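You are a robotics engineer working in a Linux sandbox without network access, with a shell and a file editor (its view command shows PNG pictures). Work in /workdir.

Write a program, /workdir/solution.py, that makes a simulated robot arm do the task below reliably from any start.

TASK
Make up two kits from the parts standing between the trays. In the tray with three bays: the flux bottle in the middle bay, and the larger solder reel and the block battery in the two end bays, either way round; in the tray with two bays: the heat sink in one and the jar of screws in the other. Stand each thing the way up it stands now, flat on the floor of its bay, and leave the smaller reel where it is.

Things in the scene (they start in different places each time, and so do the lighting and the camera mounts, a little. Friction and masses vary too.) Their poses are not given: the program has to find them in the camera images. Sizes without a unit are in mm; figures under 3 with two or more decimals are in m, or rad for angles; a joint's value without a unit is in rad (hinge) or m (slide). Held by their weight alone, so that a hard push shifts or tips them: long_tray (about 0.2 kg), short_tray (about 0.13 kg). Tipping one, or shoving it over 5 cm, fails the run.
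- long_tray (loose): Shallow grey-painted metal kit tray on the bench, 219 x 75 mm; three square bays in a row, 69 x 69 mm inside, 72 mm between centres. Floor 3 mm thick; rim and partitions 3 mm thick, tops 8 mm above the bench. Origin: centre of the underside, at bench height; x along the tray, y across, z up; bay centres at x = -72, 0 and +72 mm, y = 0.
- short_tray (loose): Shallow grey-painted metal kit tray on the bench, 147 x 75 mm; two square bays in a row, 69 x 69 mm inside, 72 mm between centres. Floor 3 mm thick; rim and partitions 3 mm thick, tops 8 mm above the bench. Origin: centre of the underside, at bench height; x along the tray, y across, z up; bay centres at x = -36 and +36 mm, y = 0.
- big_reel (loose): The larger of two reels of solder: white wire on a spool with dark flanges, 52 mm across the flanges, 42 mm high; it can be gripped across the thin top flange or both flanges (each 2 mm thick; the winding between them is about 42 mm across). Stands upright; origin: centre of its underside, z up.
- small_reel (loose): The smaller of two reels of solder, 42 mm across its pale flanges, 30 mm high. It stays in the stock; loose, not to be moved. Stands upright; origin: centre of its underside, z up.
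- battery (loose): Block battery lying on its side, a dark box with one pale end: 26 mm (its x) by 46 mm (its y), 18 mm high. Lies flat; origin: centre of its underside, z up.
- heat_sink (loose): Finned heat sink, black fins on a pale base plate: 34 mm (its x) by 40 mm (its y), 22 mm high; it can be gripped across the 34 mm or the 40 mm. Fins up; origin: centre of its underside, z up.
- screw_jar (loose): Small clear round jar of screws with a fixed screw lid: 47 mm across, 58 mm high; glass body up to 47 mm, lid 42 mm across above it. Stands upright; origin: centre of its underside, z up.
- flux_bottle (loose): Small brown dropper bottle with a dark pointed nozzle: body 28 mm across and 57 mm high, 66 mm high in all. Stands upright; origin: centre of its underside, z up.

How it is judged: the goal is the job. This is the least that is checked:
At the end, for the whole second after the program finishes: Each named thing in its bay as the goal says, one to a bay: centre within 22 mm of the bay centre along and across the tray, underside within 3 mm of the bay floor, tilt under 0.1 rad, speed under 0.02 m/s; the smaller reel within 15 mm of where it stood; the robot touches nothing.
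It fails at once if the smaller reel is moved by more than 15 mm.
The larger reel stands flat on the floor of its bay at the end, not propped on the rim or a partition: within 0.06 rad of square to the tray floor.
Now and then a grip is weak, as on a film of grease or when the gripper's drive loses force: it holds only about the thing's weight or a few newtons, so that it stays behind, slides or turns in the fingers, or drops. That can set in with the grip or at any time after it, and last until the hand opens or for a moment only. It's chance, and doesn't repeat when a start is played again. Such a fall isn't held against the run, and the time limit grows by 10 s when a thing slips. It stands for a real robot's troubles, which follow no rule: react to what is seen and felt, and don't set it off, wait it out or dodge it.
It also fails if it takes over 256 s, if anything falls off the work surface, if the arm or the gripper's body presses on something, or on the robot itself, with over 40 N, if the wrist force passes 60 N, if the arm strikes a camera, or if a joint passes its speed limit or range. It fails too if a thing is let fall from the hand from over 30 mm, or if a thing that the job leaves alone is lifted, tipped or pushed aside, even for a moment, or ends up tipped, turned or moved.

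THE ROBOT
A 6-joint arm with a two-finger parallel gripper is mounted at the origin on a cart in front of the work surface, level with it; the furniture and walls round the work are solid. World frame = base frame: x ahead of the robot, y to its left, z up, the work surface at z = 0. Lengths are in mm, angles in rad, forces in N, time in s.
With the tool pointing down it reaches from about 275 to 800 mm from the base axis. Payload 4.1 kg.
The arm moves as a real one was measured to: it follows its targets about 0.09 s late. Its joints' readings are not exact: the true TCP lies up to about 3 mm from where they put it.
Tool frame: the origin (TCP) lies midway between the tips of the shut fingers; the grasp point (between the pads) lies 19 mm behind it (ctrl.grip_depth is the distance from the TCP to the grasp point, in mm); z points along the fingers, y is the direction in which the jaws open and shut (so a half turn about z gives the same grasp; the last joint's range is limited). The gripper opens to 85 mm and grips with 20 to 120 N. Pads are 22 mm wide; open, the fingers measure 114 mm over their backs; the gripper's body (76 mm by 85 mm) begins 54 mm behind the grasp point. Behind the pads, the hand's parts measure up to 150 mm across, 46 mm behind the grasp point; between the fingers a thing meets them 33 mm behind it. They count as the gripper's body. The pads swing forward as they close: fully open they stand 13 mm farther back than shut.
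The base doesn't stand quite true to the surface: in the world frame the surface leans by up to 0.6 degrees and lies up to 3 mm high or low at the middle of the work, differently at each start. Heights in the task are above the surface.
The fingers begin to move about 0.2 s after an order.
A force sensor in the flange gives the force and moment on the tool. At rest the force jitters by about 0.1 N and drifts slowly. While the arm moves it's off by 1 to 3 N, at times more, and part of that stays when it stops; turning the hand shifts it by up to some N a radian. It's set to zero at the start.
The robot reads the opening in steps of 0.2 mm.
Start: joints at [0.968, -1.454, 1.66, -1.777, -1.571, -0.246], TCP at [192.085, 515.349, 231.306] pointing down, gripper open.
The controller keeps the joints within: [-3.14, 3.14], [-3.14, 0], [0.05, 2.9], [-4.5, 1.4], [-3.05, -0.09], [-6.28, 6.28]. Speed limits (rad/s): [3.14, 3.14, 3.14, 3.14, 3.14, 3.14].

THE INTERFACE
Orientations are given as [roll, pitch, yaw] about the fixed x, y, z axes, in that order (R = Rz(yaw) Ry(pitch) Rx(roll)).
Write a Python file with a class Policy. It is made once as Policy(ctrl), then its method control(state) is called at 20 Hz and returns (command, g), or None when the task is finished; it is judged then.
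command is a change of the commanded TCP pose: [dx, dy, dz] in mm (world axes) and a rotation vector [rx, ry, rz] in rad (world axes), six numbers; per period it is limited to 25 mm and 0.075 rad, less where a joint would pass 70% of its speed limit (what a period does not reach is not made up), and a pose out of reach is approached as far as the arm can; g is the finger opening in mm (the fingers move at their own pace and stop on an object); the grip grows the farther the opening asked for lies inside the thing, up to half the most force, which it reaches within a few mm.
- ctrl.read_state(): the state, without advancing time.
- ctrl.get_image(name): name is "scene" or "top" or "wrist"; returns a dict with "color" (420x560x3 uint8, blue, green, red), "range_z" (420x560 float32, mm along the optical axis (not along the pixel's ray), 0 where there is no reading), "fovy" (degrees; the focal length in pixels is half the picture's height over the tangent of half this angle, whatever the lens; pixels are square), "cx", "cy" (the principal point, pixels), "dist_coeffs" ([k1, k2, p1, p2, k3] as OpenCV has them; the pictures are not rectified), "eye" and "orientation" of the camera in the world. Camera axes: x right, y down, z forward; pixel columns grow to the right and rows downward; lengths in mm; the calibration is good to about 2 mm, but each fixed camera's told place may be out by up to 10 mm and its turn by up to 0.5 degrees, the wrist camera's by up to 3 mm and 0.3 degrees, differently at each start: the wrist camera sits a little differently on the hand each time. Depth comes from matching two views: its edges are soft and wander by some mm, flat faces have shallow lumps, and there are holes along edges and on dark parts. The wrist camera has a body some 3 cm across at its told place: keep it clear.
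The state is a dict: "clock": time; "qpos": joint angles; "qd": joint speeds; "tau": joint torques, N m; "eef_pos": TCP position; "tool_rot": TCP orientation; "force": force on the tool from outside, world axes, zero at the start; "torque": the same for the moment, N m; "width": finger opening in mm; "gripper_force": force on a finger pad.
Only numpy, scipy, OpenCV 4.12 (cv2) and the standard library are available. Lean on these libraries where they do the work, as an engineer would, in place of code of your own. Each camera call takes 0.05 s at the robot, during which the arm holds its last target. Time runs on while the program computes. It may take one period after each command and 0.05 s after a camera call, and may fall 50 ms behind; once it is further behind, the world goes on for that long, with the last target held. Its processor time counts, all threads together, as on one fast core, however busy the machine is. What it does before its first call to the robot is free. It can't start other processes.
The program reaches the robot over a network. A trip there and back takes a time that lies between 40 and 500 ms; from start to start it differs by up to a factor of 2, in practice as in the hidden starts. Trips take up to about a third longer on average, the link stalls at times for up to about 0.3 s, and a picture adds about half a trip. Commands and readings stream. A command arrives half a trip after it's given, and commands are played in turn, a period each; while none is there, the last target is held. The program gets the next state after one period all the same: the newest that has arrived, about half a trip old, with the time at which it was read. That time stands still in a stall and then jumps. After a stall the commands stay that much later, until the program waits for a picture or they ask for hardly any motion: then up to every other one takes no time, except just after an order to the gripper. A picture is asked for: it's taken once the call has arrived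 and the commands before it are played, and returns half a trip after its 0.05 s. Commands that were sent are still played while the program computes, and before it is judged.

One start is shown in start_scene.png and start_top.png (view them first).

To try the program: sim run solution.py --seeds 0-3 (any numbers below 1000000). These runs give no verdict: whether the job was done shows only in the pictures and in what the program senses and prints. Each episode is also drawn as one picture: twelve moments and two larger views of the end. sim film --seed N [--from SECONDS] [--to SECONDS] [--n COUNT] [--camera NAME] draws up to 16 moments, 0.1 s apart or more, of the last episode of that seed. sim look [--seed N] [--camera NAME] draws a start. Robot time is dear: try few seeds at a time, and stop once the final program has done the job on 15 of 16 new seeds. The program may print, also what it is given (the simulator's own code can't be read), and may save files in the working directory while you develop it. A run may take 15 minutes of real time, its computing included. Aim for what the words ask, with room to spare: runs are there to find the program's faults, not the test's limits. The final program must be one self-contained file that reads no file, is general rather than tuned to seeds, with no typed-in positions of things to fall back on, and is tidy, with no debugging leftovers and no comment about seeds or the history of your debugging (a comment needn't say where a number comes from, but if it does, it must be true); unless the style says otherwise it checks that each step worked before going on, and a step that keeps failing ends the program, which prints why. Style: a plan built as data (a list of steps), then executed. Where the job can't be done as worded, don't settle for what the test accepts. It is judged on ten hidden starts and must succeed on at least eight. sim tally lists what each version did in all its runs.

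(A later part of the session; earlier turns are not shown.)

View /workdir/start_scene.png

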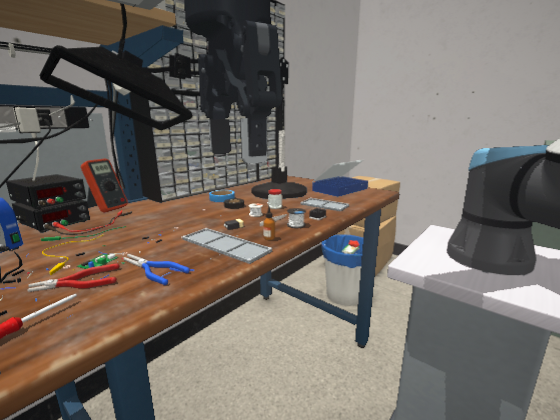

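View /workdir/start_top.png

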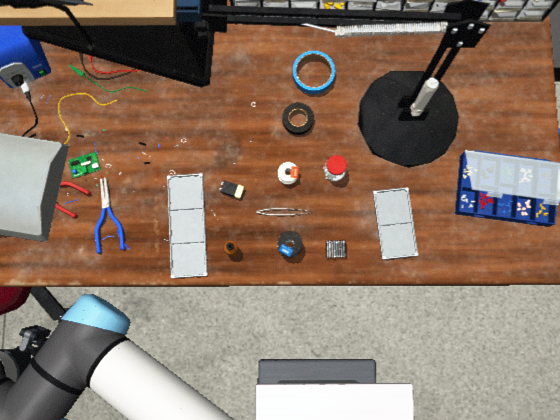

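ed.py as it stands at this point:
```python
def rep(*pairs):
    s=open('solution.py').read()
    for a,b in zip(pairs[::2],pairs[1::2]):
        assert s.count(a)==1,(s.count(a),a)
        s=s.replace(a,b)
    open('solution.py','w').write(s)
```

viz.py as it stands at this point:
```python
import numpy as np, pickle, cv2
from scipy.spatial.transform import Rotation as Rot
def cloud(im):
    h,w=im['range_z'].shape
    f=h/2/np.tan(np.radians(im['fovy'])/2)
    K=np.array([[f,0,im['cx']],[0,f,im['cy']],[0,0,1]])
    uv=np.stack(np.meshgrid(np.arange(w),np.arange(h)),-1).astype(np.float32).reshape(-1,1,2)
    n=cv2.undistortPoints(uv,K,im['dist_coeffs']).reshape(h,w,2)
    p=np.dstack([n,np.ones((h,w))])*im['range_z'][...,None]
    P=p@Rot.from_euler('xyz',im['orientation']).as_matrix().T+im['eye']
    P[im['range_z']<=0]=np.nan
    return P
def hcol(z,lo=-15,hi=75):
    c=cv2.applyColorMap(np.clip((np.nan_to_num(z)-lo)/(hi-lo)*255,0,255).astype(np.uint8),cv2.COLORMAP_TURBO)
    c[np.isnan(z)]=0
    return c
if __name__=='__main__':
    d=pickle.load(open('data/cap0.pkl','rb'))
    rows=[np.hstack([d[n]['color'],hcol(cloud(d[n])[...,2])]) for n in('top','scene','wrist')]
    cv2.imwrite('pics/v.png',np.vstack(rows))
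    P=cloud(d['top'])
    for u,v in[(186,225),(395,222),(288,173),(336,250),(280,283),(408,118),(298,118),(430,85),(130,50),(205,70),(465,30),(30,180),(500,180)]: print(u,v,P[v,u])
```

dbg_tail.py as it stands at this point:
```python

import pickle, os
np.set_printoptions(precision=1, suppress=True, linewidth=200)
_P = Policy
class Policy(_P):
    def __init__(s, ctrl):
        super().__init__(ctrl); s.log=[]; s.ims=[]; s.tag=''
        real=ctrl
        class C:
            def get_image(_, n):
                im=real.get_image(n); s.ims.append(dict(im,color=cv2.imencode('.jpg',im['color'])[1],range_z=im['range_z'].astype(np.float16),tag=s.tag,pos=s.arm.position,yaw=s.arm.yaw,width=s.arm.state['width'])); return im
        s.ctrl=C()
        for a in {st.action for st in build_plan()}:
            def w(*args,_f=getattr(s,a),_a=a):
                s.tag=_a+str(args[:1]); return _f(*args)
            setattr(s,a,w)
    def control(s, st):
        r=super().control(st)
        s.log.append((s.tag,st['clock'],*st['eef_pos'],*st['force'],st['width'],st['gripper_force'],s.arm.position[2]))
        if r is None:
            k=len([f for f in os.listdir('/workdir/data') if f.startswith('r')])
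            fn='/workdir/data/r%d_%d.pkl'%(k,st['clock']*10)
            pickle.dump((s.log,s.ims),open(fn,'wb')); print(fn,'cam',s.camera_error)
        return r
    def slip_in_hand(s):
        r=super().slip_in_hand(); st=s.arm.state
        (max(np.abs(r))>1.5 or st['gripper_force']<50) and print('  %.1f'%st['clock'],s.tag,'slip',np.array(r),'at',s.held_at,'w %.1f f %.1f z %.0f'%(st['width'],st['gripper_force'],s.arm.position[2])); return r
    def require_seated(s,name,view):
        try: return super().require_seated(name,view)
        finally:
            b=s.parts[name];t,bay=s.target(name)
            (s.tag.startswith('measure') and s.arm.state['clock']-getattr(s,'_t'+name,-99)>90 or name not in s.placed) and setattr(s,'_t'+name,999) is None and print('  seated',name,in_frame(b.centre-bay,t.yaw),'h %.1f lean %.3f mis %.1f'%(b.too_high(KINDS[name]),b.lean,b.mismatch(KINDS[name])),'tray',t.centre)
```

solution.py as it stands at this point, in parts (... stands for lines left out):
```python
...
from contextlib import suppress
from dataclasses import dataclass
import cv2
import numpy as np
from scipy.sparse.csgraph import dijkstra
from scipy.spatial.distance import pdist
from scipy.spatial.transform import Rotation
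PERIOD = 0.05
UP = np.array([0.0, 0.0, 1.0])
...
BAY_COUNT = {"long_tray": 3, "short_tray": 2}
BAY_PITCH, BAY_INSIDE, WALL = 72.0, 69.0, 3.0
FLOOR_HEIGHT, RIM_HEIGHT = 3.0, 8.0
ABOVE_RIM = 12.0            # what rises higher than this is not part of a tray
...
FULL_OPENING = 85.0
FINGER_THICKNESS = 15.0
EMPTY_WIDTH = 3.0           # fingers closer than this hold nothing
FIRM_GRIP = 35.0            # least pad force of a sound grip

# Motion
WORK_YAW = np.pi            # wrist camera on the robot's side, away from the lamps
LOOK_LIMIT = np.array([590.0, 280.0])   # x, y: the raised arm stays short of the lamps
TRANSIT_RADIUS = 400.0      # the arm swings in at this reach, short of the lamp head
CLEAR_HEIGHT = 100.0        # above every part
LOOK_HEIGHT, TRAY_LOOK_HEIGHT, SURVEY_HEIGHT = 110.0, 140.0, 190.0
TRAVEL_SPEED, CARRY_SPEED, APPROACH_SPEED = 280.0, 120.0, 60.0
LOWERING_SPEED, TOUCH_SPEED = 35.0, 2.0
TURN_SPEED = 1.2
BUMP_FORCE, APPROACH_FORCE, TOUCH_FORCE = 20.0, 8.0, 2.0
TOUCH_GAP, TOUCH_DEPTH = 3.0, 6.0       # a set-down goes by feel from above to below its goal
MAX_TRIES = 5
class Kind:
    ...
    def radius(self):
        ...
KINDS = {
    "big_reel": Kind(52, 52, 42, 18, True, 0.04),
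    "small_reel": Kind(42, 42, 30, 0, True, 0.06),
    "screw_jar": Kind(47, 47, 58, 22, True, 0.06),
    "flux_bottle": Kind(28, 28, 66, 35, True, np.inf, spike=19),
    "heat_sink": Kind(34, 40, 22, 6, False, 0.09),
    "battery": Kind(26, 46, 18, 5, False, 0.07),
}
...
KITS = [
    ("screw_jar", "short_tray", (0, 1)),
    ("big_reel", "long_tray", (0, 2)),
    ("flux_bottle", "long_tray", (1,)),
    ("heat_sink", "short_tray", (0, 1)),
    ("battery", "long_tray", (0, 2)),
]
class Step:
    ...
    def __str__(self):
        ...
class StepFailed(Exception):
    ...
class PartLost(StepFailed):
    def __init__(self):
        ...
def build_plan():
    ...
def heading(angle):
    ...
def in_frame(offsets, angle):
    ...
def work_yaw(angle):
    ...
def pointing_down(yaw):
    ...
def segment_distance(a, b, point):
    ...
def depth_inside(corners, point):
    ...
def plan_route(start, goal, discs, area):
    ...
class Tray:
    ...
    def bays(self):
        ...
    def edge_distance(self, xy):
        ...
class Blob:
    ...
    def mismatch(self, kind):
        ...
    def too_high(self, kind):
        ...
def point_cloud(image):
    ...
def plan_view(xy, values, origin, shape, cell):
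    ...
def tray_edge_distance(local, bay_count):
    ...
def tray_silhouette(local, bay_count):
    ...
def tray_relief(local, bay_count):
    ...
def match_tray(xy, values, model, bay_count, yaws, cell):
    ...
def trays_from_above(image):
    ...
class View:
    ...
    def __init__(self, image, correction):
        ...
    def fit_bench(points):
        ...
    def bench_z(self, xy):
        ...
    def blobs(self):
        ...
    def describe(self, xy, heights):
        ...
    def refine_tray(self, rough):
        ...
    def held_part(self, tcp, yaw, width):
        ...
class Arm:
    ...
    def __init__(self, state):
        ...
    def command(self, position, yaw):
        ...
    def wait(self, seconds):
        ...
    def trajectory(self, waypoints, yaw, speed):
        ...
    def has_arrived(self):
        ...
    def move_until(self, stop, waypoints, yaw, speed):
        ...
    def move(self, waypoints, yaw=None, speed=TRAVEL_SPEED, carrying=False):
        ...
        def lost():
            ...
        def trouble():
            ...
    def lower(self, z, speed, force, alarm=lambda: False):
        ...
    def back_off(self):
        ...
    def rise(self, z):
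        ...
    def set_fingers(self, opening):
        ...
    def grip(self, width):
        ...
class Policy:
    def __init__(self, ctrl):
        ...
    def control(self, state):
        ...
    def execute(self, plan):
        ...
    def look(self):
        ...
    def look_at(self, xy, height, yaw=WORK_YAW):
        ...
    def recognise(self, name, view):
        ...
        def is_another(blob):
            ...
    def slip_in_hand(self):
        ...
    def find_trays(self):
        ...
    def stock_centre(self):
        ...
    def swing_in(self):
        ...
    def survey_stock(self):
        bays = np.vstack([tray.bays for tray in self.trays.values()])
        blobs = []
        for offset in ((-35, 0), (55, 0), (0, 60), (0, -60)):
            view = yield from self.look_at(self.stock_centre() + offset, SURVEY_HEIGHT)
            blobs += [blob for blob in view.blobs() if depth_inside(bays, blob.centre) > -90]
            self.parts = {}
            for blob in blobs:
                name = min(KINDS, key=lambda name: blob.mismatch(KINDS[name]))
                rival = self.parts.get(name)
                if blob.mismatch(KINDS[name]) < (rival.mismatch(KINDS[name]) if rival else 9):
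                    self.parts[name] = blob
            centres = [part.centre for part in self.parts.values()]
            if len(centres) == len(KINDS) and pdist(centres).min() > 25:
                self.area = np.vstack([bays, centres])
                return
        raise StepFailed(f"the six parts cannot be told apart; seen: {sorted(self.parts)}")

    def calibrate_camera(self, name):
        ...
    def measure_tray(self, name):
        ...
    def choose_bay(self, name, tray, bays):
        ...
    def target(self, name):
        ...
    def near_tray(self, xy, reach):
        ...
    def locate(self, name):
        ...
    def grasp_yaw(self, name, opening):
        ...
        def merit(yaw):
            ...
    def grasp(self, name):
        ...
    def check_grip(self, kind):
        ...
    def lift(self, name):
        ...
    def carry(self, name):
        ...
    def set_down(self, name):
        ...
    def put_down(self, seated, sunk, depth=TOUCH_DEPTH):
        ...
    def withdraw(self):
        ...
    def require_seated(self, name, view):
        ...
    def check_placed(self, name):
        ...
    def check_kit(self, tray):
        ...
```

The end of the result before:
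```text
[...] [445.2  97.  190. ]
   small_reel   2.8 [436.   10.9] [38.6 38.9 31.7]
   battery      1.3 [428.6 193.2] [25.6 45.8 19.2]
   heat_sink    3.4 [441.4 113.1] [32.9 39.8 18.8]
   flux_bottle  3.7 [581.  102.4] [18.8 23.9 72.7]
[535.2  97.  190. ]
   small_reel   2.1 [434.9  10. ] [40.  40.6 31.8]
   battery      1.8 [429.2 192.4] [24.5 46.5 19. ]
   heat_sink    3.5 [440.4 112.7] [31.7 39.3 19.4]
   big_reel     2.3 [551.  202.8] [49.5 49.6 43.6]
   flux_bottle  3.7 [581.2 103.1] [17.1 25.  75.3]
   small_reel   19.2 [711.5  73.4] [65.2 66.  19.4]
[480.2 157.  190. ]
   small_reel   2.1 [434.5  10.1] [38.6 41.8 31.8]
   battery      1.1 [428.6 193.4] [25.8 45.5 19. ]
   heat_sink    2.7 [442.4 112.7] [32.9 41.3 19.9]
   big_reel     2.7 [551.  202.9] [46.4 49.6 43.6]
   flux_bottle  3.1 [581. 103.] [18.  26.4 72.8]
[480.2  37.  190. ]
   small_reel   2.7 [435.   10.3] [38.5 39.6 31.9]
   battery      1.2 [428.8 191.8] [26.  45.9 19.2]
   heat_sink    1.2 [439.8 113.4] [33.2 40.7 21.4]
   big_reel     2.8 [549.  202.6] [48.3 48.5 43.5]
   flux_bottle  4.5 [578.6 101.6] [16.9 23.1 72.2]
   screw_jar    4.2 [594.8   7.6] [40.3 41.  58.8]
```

```bash
cd /workdir; python3 - <<'E'
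from ed import rep
rep('((-35, 0), (55, 0), (0, 60), (0, -60))','((-20, 0), (85, 0), (85, 55), (85, -55), (-20, -55), (-20, 55))')
E
cat solution.py dbg_tail.py > dbg.py; sim run dbg.py --seeds 4-7
```

```text
seed 4: stopped at 5.87 s: the program stopped with an error, or used up its computing time (5.87 s, 0.18 s of it while the program computed)
  peaks (forces smoothed over 0.04 s; joint_speed as a share of its limit): {'wrist_N': 1.4, 'joint_speed': 0.54}
  printed:
    Traceback (most recent call last):
      File "/workdir/dbg.py", line 816, in control
        r=super().control(st)
      File "/workdir/dbg.py", line 517, in control
        return next(self.commands, None)
      File "/workdir/dbg.py", line 526, in execute
        yield from getattr(self, step.action)(*step.args) or ()
      File "/workdir/dbg.py", line 597, in survey_stock
        view = yield from self.look_at(self.stock_centre() + offset, SURVEY_HEIGHT)
               ^^^^^^^^^^^^^^^^^^^^^^^^^^^^^^^^^^^^^^^^^^^^^^^^^^^^^^^^^^^^^^^^^^^^
      File "/workdir/dbg.py", line 556, in look_at
        return self.look()
               ~~~~~~~~~^^
      File "/workdir/dbg.py", line 548, in look
        self.arm.state = self.ctrl.read_state()
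                         ^^^^^^^^^^^^^^^^^^^^
    AttributeError: 'C' object has no attribute 'read_state'
seed 5: stopped at 5.01 s: the program stopped with an error, or used up its computing time (5.01 s, 0.17 s of it while the program computed)
  peaks (forces smoothed over 0.04 s; joint_speed as a share of its limit): {'wrist_N': 2.9, 'joint_speed': 0.54}
  printed:
    Traceback (most recent call last):
      File "/workdir/dbg.py", line 816, in control
        r=super().control(st)
      File "/workdir/dbg.py", line 517, in control
        return next(self.commands, None)
      File "/workdir/dbg.py", line 526, in execute
        yield from getattr(self, step.action)(*step.args) or ()
      File "/workdir/dbg.py", line 597, in survey_stock
        view = yield from self.look_at(self.stock_centre() + offset, SURVEY_HEIGHT)
               ^^^^^^^^^^^^^^^^^^^^^^^^^^^^^^^^^^^^^^^^^^^^^^^^^^^^^^^^^^^^^^^^^^^^
      File "/workdir/dbg.py", line 556, in look_at
        return self.look()
               ~~~~~~~~~^^
      File "/workdir/dbg.py", line 548, in look
        self.arm.state = self.ctrl.read_state()
                         ^^^^^^^^^^^^^^^^^^^^
    AttributeError: 'C' object has no attribute 'read_state'
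seed 6: stopped at 5.13 s: the program stopped with an error, or used up its computing time (5.13 s, 0.2 s of it while the program computed)
  peaks (forces smoothed over 0.04 s; joint_speed as a share of its limit): {'wrist_N': 2.75, 'joint_speed': 0.54}
  printed:
    Traceback (most recent call last):
      File "/workdir/dbg.py", line 816, in control
        r=super().control(st)
      File "/workdir/dbg.py", line 517, in control
        return next(self.commands, None)
      File "/workdir/dbg.py", line 526, in execute
        yield from getattr(self, step.action)(*step.args) or ()
      File "/workdir/dbg.py", line 597, in survey_stock
        view = yield from self.look_at(self.stock_centre() + offset, SURVEY_HEIGHT)
               ^^^^^^^^^^^^^^^^^^^^^^^^^^^^^^^^^^^^^^^^^^^^^^^^^^^^^^^^^^^^^^^^^^^^
      File "/workdir/dbg.py", line 556, in look_at
        return self.look()
               ~~~~~~~~~^^
      File "/workdir/dbg.py", line 548, in look
        self.arm.state = self.ctrl.read_state()
                         ^^^^^^^^^^^^^^^^^^^^
    AttributeError: 'C' object has no attribute 'read_state'
seed 7: stopped at 5.37 s: the program stopped with an error, or used up its computing time (5.37 s, 0.18 s of it while the program computed)
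  peaks (forces smoothed over 0.04 s; joint_speed as a share of its limit): {'wrist_N': 1.41, 'joint_speed': 0.55}
  printed:
    Traceback (most recent call last):
      File "/workdir/dbg.py", line 816, in control
        r=super().control(st)
      File "/workdir/dbg.py", line 517, in control
        return next(self.commands, None)
      File "/workdir/dbg.py", line 526, in execute
        yield from getattr(self, step.action)(*step.args) or ()
      File "/workdir/dbg.py", line 597, in survey_stock
        view = yield from self.look_at(self.stock_centre() + offset, SURVEY_HEIGHT)
               ^^^^^^^^^^^^^^^^^^^^^^^^^^^^^^^^^^^^^^^^^^^^^^^^^^^^^^^^^^^^^^^^^^^^
      File "/workdir/dbg.py", line 556, in look_at
        return self.look()
               ~~~~~~~~~^^
      File "/workdir/dbg.py", line 548, in look
        self.arm.state = self.ctrl.read_state()
                         ^^^^^^^^^^^^^^^^^^^^
    AttributeError: 'C' object has no attribute 'read_state'
seed 4 drawn, picture: /workdir/pics/film_11_4.png
seed 5 drawn, picture: /workdir/pics/film_11_5.png
seed 6 drawn, picture: /workdir/pics/film_11_6.png
seed 7 drawn, picture: /workdir/pics/film_11_7.png
4 run
```

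```bash
cd /workdir; grep -q "def read_state" dbg_tail.py || sed -i 's/^        class C:$/        class C:\n            def read_state(_): return real.read_state()/' dbg_tail.py
cat solution.py dbg_tail.py > dbg.py; sim run dbg.py --seeds 4-7
```

```text
seed 4: ran (152.93 s, 1.27 s of it while the program computed)
  peaks (forces smoothed over 0.04 s; joint_speed as a share of its limit): {'wrist_N': 20.29, 'joint_speed': 0.54}
  printed:
      seated screw_jar [-1.8  1.2] h 4.0 lean 0.009 mis 5.0 tray [ 486.1 -128.3]
      seated big_reel [0.2 1.8] h 4.4 lean 0.001 mis 4.7 tray [490.8 320. ]
      seated flux_bottle [-1.1 -0.3] h 0.0 lean 1.382 mis 4.2 tray [490.8 320.7]
      seated heat_sink [-0.7  0.5] h 2.2 lean 0.036 mis 3.3 tray [ 485.5 -128.2]
      seated battery [-0.5  0.1] h 3.9 lean 0.011 mis 3.9 tray [491.1 320.3]
    Both kits are made up and checked.
    /workdir/data/r5_1504.pkl cam [-0.8 -0.2]
seed 5: ran (133.98 s, 1.26 s of it while the program computed)
  peaks (forces smoothed over 0.04 s; joint_speed as a share of its limit): {'wrist_N': 12.97, 'joint_speed': 0.54}
  printed:
      seated screw_jar [-0.7 -2. ] h 3.8 lean 0.004 mis 4.9 tray [488.8 329.8]
      seated big_reel [ 0.6 -0.1] h 4.4 lean 0.004 mis 4.5 tray [ 473.6 -128.7]
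      seated flux_bottle [1.  0.4] h 0.0 lean 1.550 mis 3.7 tray [ 473.4 -129.3]
      seated heat_sink [-0.6 -0.5] h 1.9 lean 0.052 mis 2.2 tray [488.7 329.6]
      seated battery [-1.3 -1. ] h 4.0 lean 0.011 mis 4.0 tray [ 473.8 -128.7]
    Both kits are made up and checked.
    /workdir/data/r3_1319.pkl cam [ 1.1 -2.3]
seed 6: ran (136.06 s, 1.28 s of it while the program computed)
  peaks (forces smoothed over 0.04 s; joint_speed as a share of its limit): {'wrist_N': 12.72, 'joint_speed': 0.54}
  printed:
      seated screw_jar [ 0.3 -0.6] h 4.1 lean 0.001 mis 5.0 tray [ 493.4 -120.5]
      seated big_reel [0.4 1.9] h 4.4 lean 0.005 mis 4.6 tray [482.9 313.5]
      seated flux_bottle [-0.4 -0.5] h 0.0 lean 1.357 mis 2.5 tray [483.  314.2]
      seated heat_sink [0.1 1.7] h 3.2 lean 0.024 mis 3.9 tray [ 493.4 -121. ]
      seated battery [-2.2  0.1] h 3.8 lean 0.006 mis 4.1 tray [483.6 314.1]
    Both kits are made up and checked.
    /workdir/data/r4_1339.pkl cam [-1.2 -1.4]
seed 7: stopped at 175.64 s: the program stopped with an error, or used up its computing time (175.64 s, 1.12 s of it while the program computed)
  peaks (forces smoothed over 0.04 s; joint_speed as a share of its limit): {'wrist_N': 24.91, 'joint_speed': 0.55}
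  printed:
    Traceback (most recent call last):
      File "/workdir/dbg.py", line 817, in control
        r=super().control(st)
      File "/workdir/dbg.py", line 517, in control
        return next(self.commands, None)
      File "/workdir/dbg.py", line 526, in execute
        yield from getattr(self, step.action)(*step.args) or ()
                   ~~~~~~~~~~~~~~~~~~~~~~~~~~^^^^^^^^^^^^
      File "/workdir/dbg.py", line 814, in w
        s.tag=_a+str(args[:1]); return _f(*args)
                                       ~~^^^^^^^
      File "/workdir/dbg.py", line 636, in choose_bay
        self.targets[name] = tray, min(free, key=lambda bay: distance[bay])
                                   ~~~^^^^^^^^^^^^^^^^^^^^^^^^^^^^^^^^^^^^^
    ValueError: min() iterable argument is empty
      seated screw_jar [-0.4 -0.6] h 3.7 lean 0.007 mis 4.4 tray [485.7 332.6]
      seated big_reel [-0.1  0.7] h 4.3 lean 0.005 mis 4.4 tray [ 479.9 -113.8]
      seated flux_bottle [-0.3  0.1] h 0.0 lean 1.563 mis 3.9 tray [ 479.8 -114.1]
    96.4 s: grasp(heat_sink) failed: the grip is weak (18.8 N)
    107.9 s: grasp(heat_sink) failed: the grip is weak (4.2 N)
      seated heat_sink [-0.6 -1.1] h 2.3 lean 0.017 mis 2.4 tray [485.5 333.5]
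    143.6 s: grasp(battery) failed: the grip is weak (6.1 N)
      seated battery [ 0.2 -1.1] h 4.0 lean 0.010 mis 4.1 tray [ 479.8 -113.4]
      seated screw_jar [ 0.5 -1.6] h 3.7 lean 0.007 mis 4.4 tray [484.8 333.2]
    175.5 s: check_kit(short_tray) failed: the screw_jar is not seen standing at its bay
seed 4 drawn, picture: /workdir/pics/film_15_4.png
seed 5 drawn, picture: /workdir/pics/film_15_5.png
seed 6 drawn, picture: /workdir/pics/film_15_6.png
seed 7 drawn, picture: /workdir/pics/film_15_7.png
4 run
```

View /workdir/pics/film_15_7.png

```bash
cd /workdir; sed -n '365,800p' solution.py
```

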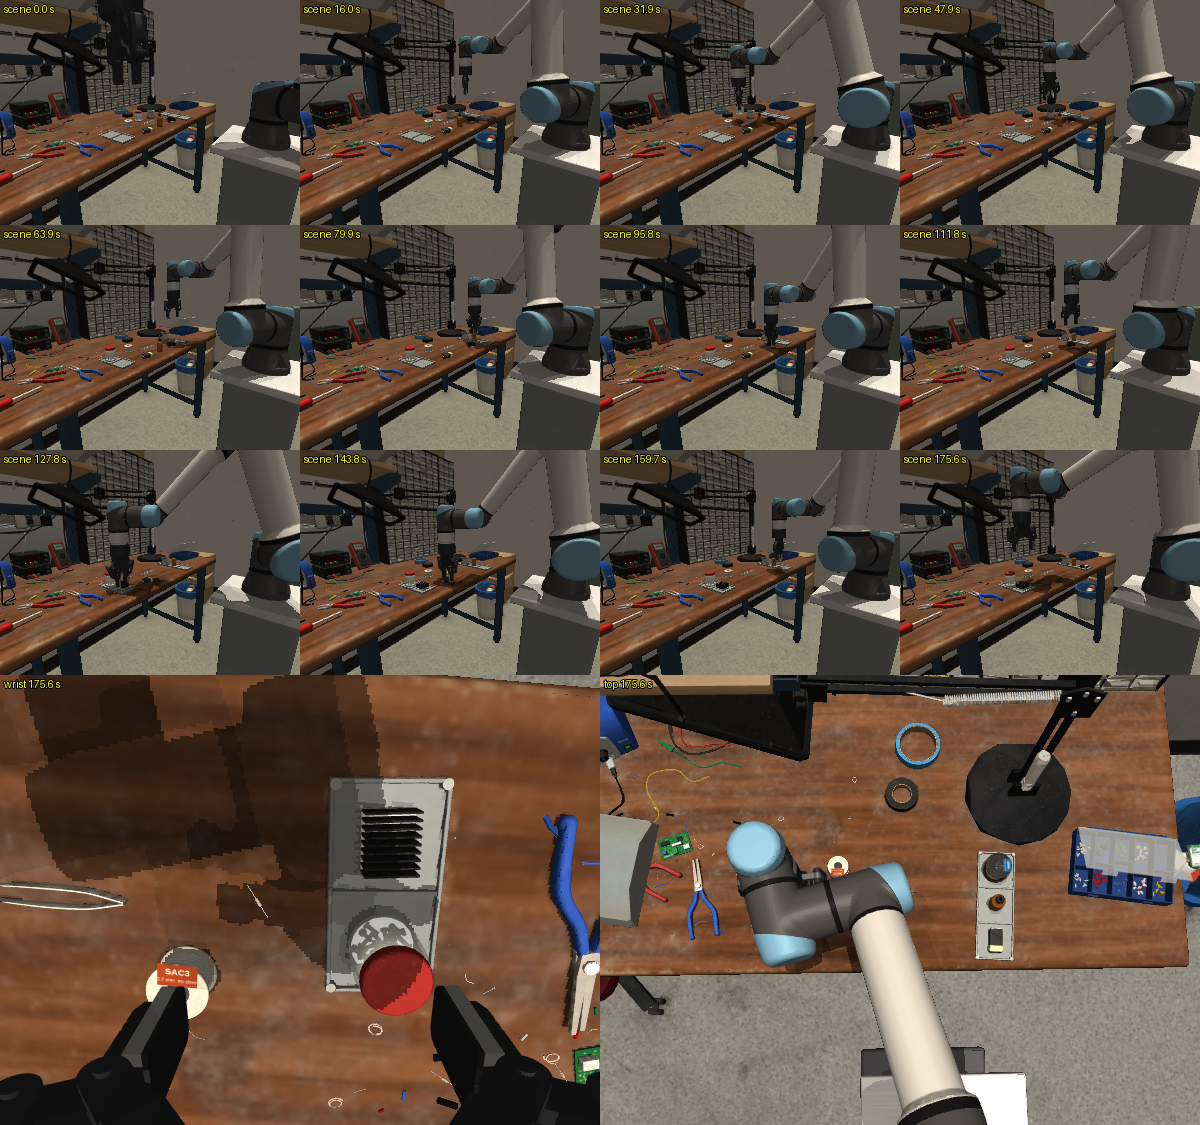

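```text
    def held_part(self, tcp, yaw, width):
        """Of the part between the pads: its edge nearest the camera, along the tool's x,
        and the height of its top face, both from the TCP. None if nothing is there."""
        local = in_frame(self.points[:, :2] - tcp[:2], yaw)
        rise = self.points[:, 2] - tcp[2]
        between = ((np.abs(local[:, 0]) < 38) & (np.abs(local[:, 1]) < max(width / 2 - 5, 3))
                   & (rise > 0) & (rise < 54))
        if between.sum() < 100:
            return None
        upper = np.sort(rise[between & (rise > np.percentile(rise[between], 98) - 21)])
        crowd = np.searchsorted(upper, upper + 1) - np.searchsorted(upper, upper - 1)
        return np.array([np.percentile(local[between, 0], 98), upper[crowd.argmax()]])


# ---------------------------------------------------------------- motion

class Arm:
    """Keeps the commanded pose; its generator methods yield one command a period."""

    def __init__(self, state):
        self.state = state
        self.position = np.array(state["eef_pos"], float)
        self.rotation = Rotation.from_euler("xyz", state["tool_rot"])
        self.yaw = state["tool_rot"][2]
        self.opening = FULL_OPENING

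    def command(self, position, yaw):
        rotation = pointing_down(yaw)
        change = np.r_[position - self.position, (rotation * self.rotation.inv()).as_rotvec()]
        self.position, self.rotation, self.yaw = position, rotation, yaw
        return change, self.opening

    def wait(self, seconds):
        for _ in range(round(seconds / PERIOD)):
            yield np.zeros(6), self.opening

    def trajectory(self, waypoints, yaw, speed):
        """x, y, z, yaw for each period, with the ends and the corners smoothed."""
        path = np.vstack([self.position, waypoints])
        distance = np.r_[0, np.cumsum(np.linalg.norm(np.diff(path, axis=0), axis=1) + 1e-6)]
        duration = max(distance[-1] / speed, abs(yaw - self.yaw) / TURN_SPEED)
        ramp = np.hanning(10)[1:-1]
        periods = int(np.ceil(duration / PERIOD))
        share = np.clip(np.arange(2 - len(ramp), periods + len(ramp)) / periods, 0, 1)
        tracks = [np.interp(share * distance[-1], distance, axis) for axis in path.T]
        tracks.append(self.yaw + share * (yaw - self.yaw))
        return np.column_stack([np.convolve(track, ramp / ramp.sum(), "valid") for track in tracks])

    def has_arrived(self):
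        turn = Rotation.from_euler("xyz", self.state["tool_rot"]) * self.rotation.inv()
        return (np.linalg.norm(self.state["eef_pos"] - self.position) < 1.5
                and turn.magnitude() < 0.01 and np.abs(self.state["qd"]).max() < 0.03)

    def move_until(self, stop, waypoints, yaw, speed):
        """Follow the waypoints until the arm is at the last; True if `stop()` came first."""
        for pose in self.trajectory(waypoints, yaw, speed):
            if stop():
                return True
            yield self.command(pose[:3], pose[3])
        for _ in range(round(3.0 / PERIOD)):
            if stop():
                return True
            if self.has_arrived():
                return False
            yield from self.wait(PERIOD)
        self.position = np.array(self.state["eef_pos"], float)
        self.rotation = Rotation.from_euler("xyz", self.state["tool_rot"])
        raise StepFailed("the arm did not reach its target")

    def move(self, waypoints, yaw=None, speed=TRAVEL_SPEED, carrying=False):
        """A move through free space; fails on a bump, or if a carried part is lost."""
        rest = np.array(self.state["force"])

        def lost():
            return carrying and self.state["width"] < EMPTY_WIDTH

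        def trouble():
            return lost() or np.linalg.norm(self.state["force"] - rest) > BUMP_FORCE

        if (yield from self.move_until(trouble, waypoints, self.yaw if yaw is None else yaw, speed)):
            if lost():
                raise PartLost
            yield from self.back_off()
            raise StepFailed("the hand bumped into something")

    def lower(self, z, speed, force, alarm=lambda: False):
        """Go straight down to `z`; True if stopped short by a push of `force` or by `alarm()`."""
        rest = self.state["force"][2]
        stopped = yield from self.move_until(lambda: self.state["force"][2] - rest > force or alarm(),
                                             np.r_[self.position[:2], z], self.yaw, speed)
        if stopped:
            yield from self.back_off()
        return stopped

    def back_off(self):
        """Take back what was commanded beyond the place of the latest reading."""
        felt_at = np.array(self.state["eef_pos"], float)
        periods = int(np.linalg.norm(felt_at - self.position) / (TRAVEL_SPEED * PERIOD)) + 1
        for position in np.linspace(self.position, felt_at, periods + 1)[1:]:
            yield self.command(position, self.yaw)
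        yield from self.wait(0.2)

    def rise(self, z):
        if self.position[2] < z:
            yield from self.move_until(lambda: False, np.r_[self.position[:2], z],
                                       self.yaw, CARRY_SPEED)

    def set_fingers(self, opening):
        """Order an opening and wait until the fingers have come to rest."""
        self.opening = opening
        width, since = self.state["width"], self.state["clock"]
        for _ in range(round(3.0 / PERIOD)):
            yield from self.wait(PERIOD)
            if abs(self.state["width"] - width) > 0.3:
                width, since = self.state["width"], self.state["clock"]
            blocked = width > opening and self.state["gripper_force"] > 1
            if abs(width - opening) < 1.5 or (blocked and self.state["clock"] - since > 0.2):
                return

    def grip(self, width):
        """Close on a thing. The pads swing forward as they bite, so the hand gives way upward."""
        self.opening = width + 4
        yield from self.wait(0.3)
        self.opening = 0.0
        yield from self.wait(0.15)
        yield self.command(self.position + 0.8 * UP, self.yaw)
        yield from self.wait(0.5)
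        yield from self.set_fingers(0.0)


# ---------------------------------------------------------------- the job

class Policy:
    def __init__(self, ctrl):
        self.ctrl = ctrl
        self.arm = None
        self.commands = self.execute(build_plan())
        self.camera_error = np.zeros(2)     # along and across the hand's yaw
        self.trays = {}                     # name: Tray
        self.parts = {}                     # name: Blob, as last seen
        self.targets = {}                   # part name: (tray name, bay index)
        self.placed = set()                 # parts seen seated; their steps are passed over
        self.area = None                    # points whose hull is the free working area
        self.held = None                    # name of the part in the hand
        self.held_at = None                 # View.held_part just after the grasp
        self.hang = 0.0                     # the TCP's height above the bench at that time
        self.route = None

    def control(self, state):
        if self.arm is None:
            self.arm = Arm(state)
        self.arm.state = state
        return next(self.commands, None)

    def execute(self, plan):
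        failures = dict.fromkeys(plan, 0)
        index = 0
        while index < len(plan):
            step = plan[index]
            try:
                if self.placed.isdisjoint(step.args):
                    yield from getattr(self, step.action)(*step.args) or ()
                index += 1
            except StepFailed as reason:
                failures[step] += 1
                print(f"{self.arm.state['clock']:.1f} s: {step} failed: {reason}")
                try:
                    yield from self.withdraw()
                except StepFailed as worse:
                    print(f"Stopped: cannot withdraw the hand: {worse}")
                    return
                if failures[step] == MAX_TRIES:
                    print(f"Stopped: {step} failed {MAX_TRIES} times: {reason}")
                    return
                index = plan.index(step.retry_from or step)
        print("Both kits are made up and checked.")

    # Looking

    def look(self):
        along, across = self.camera_error
        error = along * heading(self.arm.yaw) + across * heading(self.arm.yaw + np.pi / 2)
        view = View(self.ctrl.get_image("wrist"), np.r_[-error, 0.0])
        self.arm.state = self.ctrl.read_state()
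        return view

    def look_at(self, xy, height, yaw=WORK_YAW):
        yield from self.arm.rise(CLEAR_HEIGHT)
        self.arm.opening = FULL_OPENING
        yield from self.arm.move(np.r_[np.minimum(xy, LOOK_LIMIT), height], yaw)
        yield from self.arm.set_fingers(FULL_OPENING)
        return self.look()

    def recognise(self, name, view):
        """The blob in view that is the named part standing the right way up, or None."""
        kind = KINDS[name]

        def is_another(blob):
            return any(np.linalg.norm(blob.centre - part.centre) < 15
                       for other, part in self.parts.items() if other != name)

        blobs = [blob for blob in view.blobs()
                 if blob.mismatch(kind) < 12 and blob.too_high(kind) > -4
                 and depth_inside(self.area, blob.centre) > -70 and not is_another(blob)]
        return min(blobs, key=lambda blob: blob.mismatch(kind), default=None)

    def slip_in_hand(self):
        """How far the held part has moved since the grasp: along the tool's x, and down."""
        arm = self.arm
        now = self.look().held_part(arm.position, arm.yaw, arm.state["width"])
        if now is None or arm.state["width"] < EMPTY_WIDTH:
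            raise PartLost
        return now[0] - self.held_at[0], self.held_at[1] - now[1]

    # Steps that take stock

    def find_trays(self):
        self.trays = trays_from_above(self.ctrl.get_image("top"))

    def stock_centre(self):
        return np.mean([tray.centre for tray in self.trays.values()], axis=0)

    def swing_in(self):
        centre = self.stock_centre()
        halfway = self.arm.position[:2] + centre
        halfway *= TRANSIT_RADIUS / np.linalg.norm(halfway)
        yield from self.arm.move([np.r_[halfway, SURVEY_HEIGHT], np.r_[centre, SURVEY_HEIGHT]], WORK_YAW)

    def survey_stock(self):
        bays = np.vstack([tray.bays for tray in self.trays.values()])
        blobs = []
        for offset in ((-20, 0), (85, 0), (85, 55), (85, -55), (-20, -55), (-20, 55)):
            view = yield from self.look_at(self.stock_centre() + offset, SURVEY_HEIGHT)
            blobs += [blob for blob in view.blobs() if depth_inside(bays, blob.centre) > -90]
            self.parts = {}
            for blob in blobs:
                name = min(KINDS, key=lambda name: blob.mismatch(KINDS[name]))
                rival = self.parts.get(name)
                if blob.mismatch(KINDS[name]) < (rival.mismatch(KINDS[name]) if rival else 9):
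                    self.parts[name] = blob
            centres = [part.centre for part in self.parts.values()]
            if len(centres) == len(KINDS) and pdist(centres).min() > 25:
                self.area = np.vstack([bays, centres])
                return
        raise StepFailed(f"the six parts cannot be told apart; seen: {sorted(self.parts)}")

    def calibrate_camera(self, name):
        """A half turn of the hand moves a part's image by twice the camera's sideways error."""
        yaws, centres = (WORK_YAW - np.pi / 2, WORK_YAW + np.pi / 2), []
        for yaw in yaws:
            view = yield from self.look_at(self.parts[name].centre, LOOK_HEIGHT, yaw)
            blob = self.recognise(name, view)
            if blob is None:
                raise StepFailed("the part is not in view")
            centres.append(blob.centre)
        error = in_frame((centres[0] - centres[1]) / 2, yaws[0])
        if np.linalg.norm(error) > 8:
            raise StepFailed("the two views disagree by more than the camera's mount can explain")
        self.camera_error = error

    def measure_tray(self, name):
        tray = self.trays[name]
        view = yield from self.look_at(tray.centre, TRAY_LOOK_HEIGHT, work_yaw(tray.yaw))
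        self.trays[name] = view.refine_tray(tray)
        return view

    # Steps that move a part

    def choose_bay(self, name, tray, bays):
        free = [bay for bay in bays if (tray, bay) not in self.targets.values()]
        distance = np.linalg.norm(self.trays[tray].bays - self.parts[name].centre, axis=1)
        self.targets[name] = tray, min(free, key=lambda bay: distance[bay])

    def target(self, name):
        """The part's tray and the centre of its bay."""
        tray, bay = self.targets[name]
        return self.trays[tray], self.trays[tray].bays[bay]

    def near_tray(self, xy, reach):
        return any(tray.edge_distance(xy) < reach for tray in self.trays.values())

    def locate(self, name):
        """Measure the part from close above; search the work area if it is not where it was."""
        blob = self.recognise(name, (yield from self.look_at(self.parts[name].centre, LOOK_HEIGHT)))
        if blob is None:
            for spot in np.linspace(*[tray.centre for tray in self.trays.values()], 3):
                for offset in ((-45, 0), (55, 0)):
                    blob = blob or self.recognise(
                        name, (yield from self.look_at(spot + offset, TRAY_LOOK_HEIGHT)))
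        if blob and np.linalg.norm(blob.centre - self.parts[name].centre) > 20:
            blob = self.recognise(name, (yield from self.look_at(blob.centre, LOOK_HEIGHT))) or blob
        if blob is None:
            raise StepFailed("the part is not standing anywhere in the work area")
        self.parts[name] = blob

    def grasp_yaw(self, name, opening):
        """Boxes are taken across their width; round parts where the fingers have room."""
        part = self.parts[name]
        if not KINDS[name].is_round:
            return work_yaw(part.yaw)
        tray_yaw = work_yaw(self.target(name)[0].yaw)

        def merit(yaw):
            jaw = heading(yaw + np.pi / 2) * (opening / 2 + FINGER_THICKNESS)
            room = min(segment_distance(part.centre - jaw, part.centre + jaw, blob.centre)
                       - KINDS[other].radius for other, blob in self.parts.items() if other != name)
            return min(room, 40) - 3 * abs(yaw - tray_yaw)

        return max(work_yaw(tray_yaw + np.radians(np.arange(0, 180, 10))), key=merit)

    def grasp(self, name):
        arm, part, kind = self.arm, self.parts[name], KINDS[name]
        opening = min(kind.width + 26, FULL_OPENING)
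        z = part.bench_z + kind.grasp_height
        if self.near_tray(part.centre, opening / 2 + FINGER_THICKNESS):
            z = max(z + FLOOR_HEIGHT, part.bench_z + RIM_HEIGHT + 1)
        arm.opening = opening
        yield from arm.move(np.r_[part.centre, CLEAR_HEIGHT], self.grasp_yaw(name, opening))
        if (yield from arm.lower(z, APPROACH_SPEED, APPROACH_FORCE)):
            if arm.position[2] > z + 4:
                raise StepFailed("the fingers met something on the way down")
            yield from arm.rise(arm.position[2] + 4)
        self.hang = arm.position[2] - part.bench_z
        yield from arm.grip(kind.width)
        try:
            self.held_at = self.look().held_part(arm.position, arm.yaw, kind.width)
            self.check_grip(kind)
        except StepFailed:
            yield from arm.set_fingers(opening)
            raise
        self.held = name

    def check_grip(self, kind):
        width, force = self.arm.state["width"], self.arm.state["gripper_force"]
        if min(abs(width - kind.width), abs(width - kind.length)) > 0.2 * kind.width:
            raise StepFailed(f"the fingers stopped at {width:.0f} mm")
        if force < FIRM_GRIP:
            raise StepFailed(f"the grip is weak ({force:.1f} N)")
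        if self.held_at is None:
            raise StepFailed("the part does not show between the pads")

    def lift(self, name):
        """Plan a low way round the other parts, so that a fall does no harm, and rise to it."""
        arm, kind = self.arm, KINDS[name]
        span = max(kind.radius, kind.width / 2 + FINGER_THICKNESS + 3)
        others = [(blob, KINDS[other].radius) for other, blob in self.parts.items() if other != name]
        route = plan_route(arm.position[:2], self.target(name)[1],
                           [(blob.centre, radius + span + 10) for blob, radius in others], self.area)
        height = kind.height + RIM_HEIGHT + 2
        for blob, radius in others:
            room = segment_distance(route[:-1], route[1:], blob.centre).min() - radius
            if room < kind.radius + 7:      # under the part
                height = max(height, blob.height + self.hang + 12)
            elif room < span + 7:           # under the finger tips
                height = max(height, blob.height + 10)
            elif room < 85:                 # under the knuckles
                height = max(height, blob.height - 25)
        z = self.parts[name].bench_z + height
        self.route = np.column_stack([route, np.full(len(route), z)])
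        yield from arm.move(self.route[0], speed=APPROACH_SPEED, carrying=True)
        _, sunk = self.slip_in_hand()
        if sunk > 3:
            raise StepFailed(f"the part slid {sunk:.0f} mm down in the fingers")

    def carry(self, name):
        tray, _ = self.target(name)
        yield from self.arm.move(self.route[1:], work_yaw(tray.yaw), CARRY_SPEED, carrying=True)

    def set_down(self, name):
        arm = self.arm
        tray, bay = self.target(name)
        seated = tray.bench_z + FLOOR_HEIGHT + self.hang
        shift, sunk = self.slip_in_hand()
        if abs(shift) > 2:
            yield from arm.move(np.r_[bay - shift * heading(arm.yaw), arm.position[2]],
                                speed=APPROACH_SPEED, carrying=True)
        yield from self.put_down(seated, sunk)

    def put_down(self, seated, sunk, depth=TOUCH_DEPTH):
        """Lower the held part until it is felt to stand, and let go. `seated` is the TCP's z
        at which it would stand had it not sunk in the fingers."""
        arm = self.arm
        for _ in range(MAX_TRIES):
            if arm.position[2] < seated + sunk + TOUCH_GAP + 2:
                break
            grip = arm.state["gripper_force"]
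            yield from arm.lower(seated + sunk + TOUCH_GAP, LOWERING_SPEED, APPROACH_FORCE,
                                 alarm=lambda: abs(arm.state["gripper_force"] - grip) > 10)
            _, sunk = self.slip_in_hand()
        yield from arm.lower(seated + sunk - depth, TOUCH_SPEED, TOUCH_FORCE)
        width = max(KINDS[self.held].width, arm.state["width"])
        self.held = None
        yield from arm.set_fingers(min(width + 16, FULL_OPENING))

    def withdraw(self):
        """After a failure: put down what the hand still holds, and rise clear of the work."""
        arm = self.arm
        if self.held:
            part = self.parts[self.held]
            part.centre = np.array(arm.state["eef_pos"][:2])
            yield from arm.wait(0.3)
            with suppress(PartLost):
                _, sunk = self.slip_in_hand()
                rim = RIM_HEIGHT * self.near_tray(arm.position[:2], KINDS[self.held].radius)
                yield from self.put_down(part.bench_z + rim + self.hang, sunk, rim + TOUCH_DEPTH)
            self.held = None
        yield from arm.rise(LOOK_HEIGHT)

    # Steps that check the result

    def require_seated(self, name, view):
        self.placed.discard(name)
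        kind, blob = KINDS[name], self.recognise(name, view)
        if blob is None:
            raise StepFailed(f"the {name} is not seen standing at its bay")
        self.parts[name] = blob
        tray, bay = self.target(name)
        off_centre = np.abs(in_frame(blob.centre - bay, tray.yaw)).max()
        if off_centre > min((BAY_INSIDE - kind.length) / 2 + 1, 15):
            raise StepFailed(f"the {name} stands {off_centre:.0f} mm from the centre of its bay")
        if blob.too_high(kind) > FLOOR_HEIGHT + 3.5 or blob.lean > kind.max_lean:
            raise StepFailed(f"the {name} does not stand flat on the floor of its bay")
        self.placed.add(name)

    def check_placed(self, name):
        self.parts[name].centre = self.target(name)[1]
        view = yield from self.measure_tray(self.targets[name][0])
        self.require_seated(name, view)

    def check_kit(self, tray):
        view = yield from self.measure_tray(tray)
        for name, (its_tray, _) in self.targets.items():
            if its_tray == tray:
                self.require_seated(name, view)
```

```bash
cd /workdir; cat > e4.py <<'E'
from ed import rep
s=open('solution.py').read()
tail=s[s.index('    def require_seated'):]
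rep(tail,'''    def seating_fault(self, name):
        """Why the part, as last seen, does not stand properly in its bay; None if it does."""
        kind, blob = KINDS[name], self.parts[name]
        tray, bay = self.target(name)
        off_centre = np.abs(in_frame(blob.centre - bay, tray.yaw)).max()
        if off_centre > min((BAY_INSIDE - kind.length) / 2 + 1, 15):
            return f"the {name} stands {off_centre:.0f} mm from the centre of its bay"
        if blob.too_high(kind) > FLOOR_HEIGHT + 3.5 or blob.lean > kind.max_lean:
            return f"the {name} does not stand flat on the floor of its bay"
        return None

    def require_seated(self, name, view):
        self.placed.discard(name)
        blob = self.recognise(name, view)
        self.parts[name] = blob or self.parts[name]
        if blob is None or self.seating_fault(name):
            yield from self.locate(name)    # from afar a finger may hide it, or its outline blur
        fault = self.seating_fault(name)
        if fault:
            raise StepFailed(fault)
        self.placed.add(name)

    def check_placed(self, name):
        self.parts[name].centre = self.target(name)[1]
        view = yield from self.measure_tray(self.targets[name][0])
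        yield from self.require_seated(name, view)

    def check_kit(self, tray):
        view = yield from self.measure_tray(tray)
        for name, (its_tray, _) in self.targets.items():
            if its_tray == tray:
                yield from self.require_seated(name, view)
''',
'''work area")
        self.parts[name] = blob
''','''work area")
        self.parts[name] = blob
        if self.seating_fault(name) is None:
            self.placed.add(name)
''',
'''        free = [bay for bay in bays if''','''        if name in self.targets:
            return
        free = [bay for bay in bays if''',
'[590.0, 280.0]','[595.0, 310.0]',
'''        now = self.look().held_part(arm.position, arm.yaw, arm.state["width"])
        if now is None or arm.state["width"] < EMPTY_WIDTH:
            raise PartLost
''','''        now = self.look().held_part(arm.position, arm.yaw, arm.state["width"])
        if arm.state["width"] < EMPTY_WIDTH:
            raise PartLost
        if now is None:                     # felt but not seen: it hangs from the very tips
            return 0.0, self.held_at[1]
''',
'self.look().held_part(arm.position, arm.yaw, kind.width)','self.look().held_part(arm.position, arm.yaw, arm.state["width"])')
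E
python3 e4.py
python3 - <<'E'
s=open('/workdir/dbg_tail.py').read()
s=s.replace("try: return super().require_seated(name,view)","try: yield from super().require_seated(name,view)")
open('/workdir/dbg_tail.py','w').write(s)
E
cat > inj_tail.py <<'E'

_Q = Policy
class Policy(_Q):
    DROP={'big_reel':16,'flux_bottle':75,'battery':30}
    def carry(s,name):
        d=s.DROP.pop(name,None)
        if d is not None:
            s.route[:,2]=s.parts[name].bench_z+s.hang+26
            yield from s.arm.move(s.route[0],speed=60)
        n=0
        for c in _P.carry(s,name):
            if d is not None and n<5 and np.linalg.norm(s.arm.position[:2]-s.target(name)[1])<d+22:
                n+=1; c=(c[0],KINDS[name].width+3)
            yield c
E
cat solution.py dbg_tail.py inj_tail.py > inj.py; sim run inj.py --seeds 7-8
```

```text
seed 7: ran (174.94 s, 0.67 s of it while the program computed)
  peaks (forces smoothed over 0.04 s; joint_speed as a share of its limit): {'wrist_N': 11.31, 'joint_speed': 0.55}
  printed:
      seated screw_jar [-0.3  1.6] h 3.8 lean 0.004 mis 4.8 tray [484.6 333.1]
    57.9 s: set_down(big_reel) failed: the part slipped out of the fingers
      70.7 set_down('big_reel',) slip [-0.3  7.1] at [24.8 23.3] w 46.2 f 61.8 z 53
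      72.6 set_down('big_reel',) slip [-0.5  7.4] at [24.8 23.3] w 46.2 f 61.8 z 34
      seated big_reel [-1.3  4.9] h 4.3 lean 0.004 mis 4.7 tray [ 479.6 -113.6]
    92.9 s: carry(flux_bottle) failed: the part slipped out of the fingers
    109.4 s: locate(flux_bottle) failed: the part is not standing anywhere in the work area
    125.4 s: locate(flux_bottle) failed: the part is not standing anywhere in the work area
    141.3 s: locate(flux_bottle) failed: the part is not standing anywhere in the work area
    157.2 s: locate(flux_bottle) failed: the part is not standing anywhere in the work area
    173.4 s: locate(flux_bottle) failed: the part is not standing anywhere in the work area
    Stopped: locate(flux_bottle) failed 5 times: the part is not standing anywhere in the work area
    /workdir/data/r6_1727.pkl cam [-1.3  0.3]
seed 8: ran (174.2 s, 0.55 s of it while the program computed)
  peaks (forces smoothed over 0.04 s; joint_speed as a share of its limit): {'wrist_N': 15.83, 'joint_speed': 0.54}
  printed:
    30.5 s: grasp(screw_jar) failed: the grip is weak (33.8 N)
      seated screw_jar [-0.1 -0.3] h 3.8 lean 0.005 mis 4.4 tray [ 491.2 -127.8]
    69.8 s: set_down(big_reel) failed: the part slipped out of the fingers
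    88.6 s: carry(flux_bottle) failed: the part slipped out of the fingers
    106.3 s: locate(flux_bottle) failed: the part is not standing anywhere in the work area
    123.2 s: locate(flux_bottle) failed: the part is not standing anywhere in the work area
    139.5 s: locate(flux_bottle) failed: the part is not standing anywhere in the work area
    155.8 s: locate(flux_bottle) failed: the part is not standing anywhere in the work area
    172.6 s: locate(flux_bottle) failed: the part is not standing anywhere in the work area
    Stopped: locate(flux_bottle) failed 5 times: the part is not standing anywhere in the work area
    /workdir/data/r7_1718.pkl cam [-1.3 -0.1]
seed 7 drawn, picture: /workdir/pics/film_17_7.png
seed 8 drawn, picture: /workdir/pics/film_17_8.png
2 run
```

View /workdir/pics/film_17_8.png

```bash
cd /workdir; sim film --seed 7 --from 91.8 --to 93.6 --n 16 --camera wrist; python3 - <<'E'
import pickle,numpy as np,cv2
from viz import *
from solution import *
R=[]
for f in ['r6_1727','r7_1718']:
    log,ims=pickle.load(open(f'data/{f}.pkl','rb'))
    i=[i for i in ims if i['tag'].startswith("locate('flux")][1]
    i['range_z']=i['range_z'].astype(np.float32)
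    R.append(np.hstack([cv2.imdecode(i['color'],1),hcol(cloud(i)[...,2],-8,68)]))
    for b in View(i,np.zeros(3)).blobs(): print(b)
cv2.imwrite('pics/v.png',np.vstack(R))
E
```

View /workdir/pics/v.png

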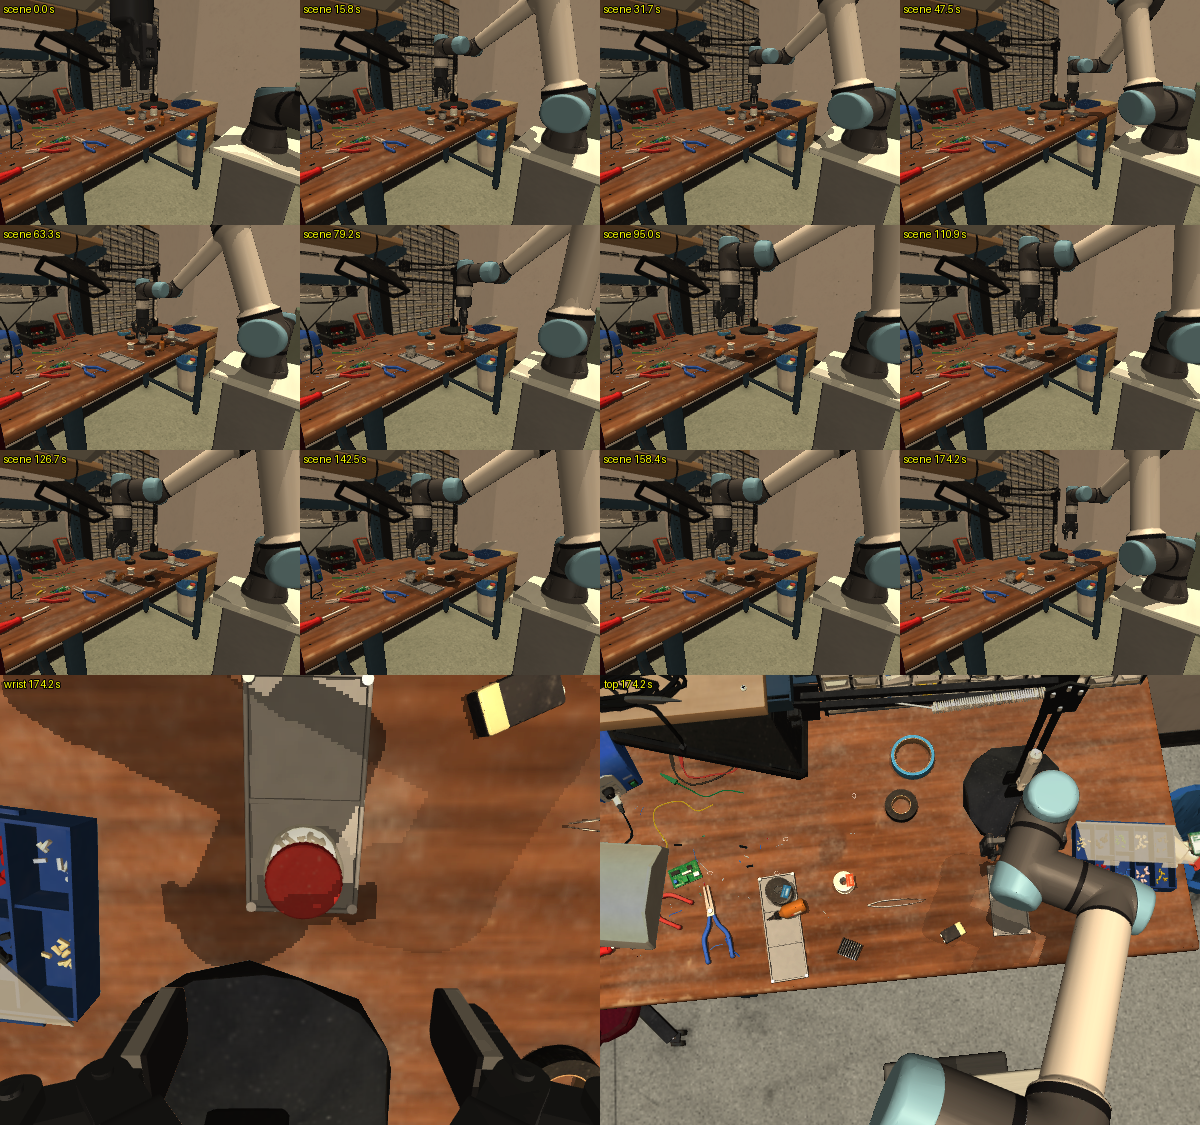

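```text
picture: /workdir/pics/part_0_7.png
Blob(centre=array([444.36126709, -65.36141968]), yaw=np.float64(1.8324644540418187), width=48.2086181640625, length=121.80060577392578, height=np.float64(34.18516572528174), lean=np.float64(0.06793910809110701), bench_z=np.float64(0.418498250654479))
Blob(centre=array([ 553.07849121, -111.30281067]), yaw=np.float64(0.8818631178232712), width=49.17066192626953, length=50.14902114868164, height=np.float64(46.17913414618202), lean=np.float64(0.004214329048516427), bench_z=np.float64(1.0424101902295324))
Blob(centre=array([422.27804565, 202.3487854 ]), yaw=np.float64(1.116297393578393), width=35.37604904174805, length=43.357574462890625, height=np.float64(22.375313054246785), lean=np.float64(0.021688348836090818), bench_z=np.float64(-0.1096299008922822))
Blob(centre=array([511.8147583 , 309.87145996]), yaw=np.float64(1.853990352369252), width=25.844562530517578, length=62.85443115234375, height=np.float64(37.54187202666152), lean=np.float64(0.26461676519888394), bench_z=np.float64(0.33353420323781224))
Blob(centre=array([548.73492432, 334.56610107]), yaw=np.float64(0.6004450212218351), width=48.808753967285156, length=50.415443420410156, height=np.float64(46.26414915294741), lean=np.float64(0.0037449877743090795), bench_z=np.float64(0.4177574634651432))
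```

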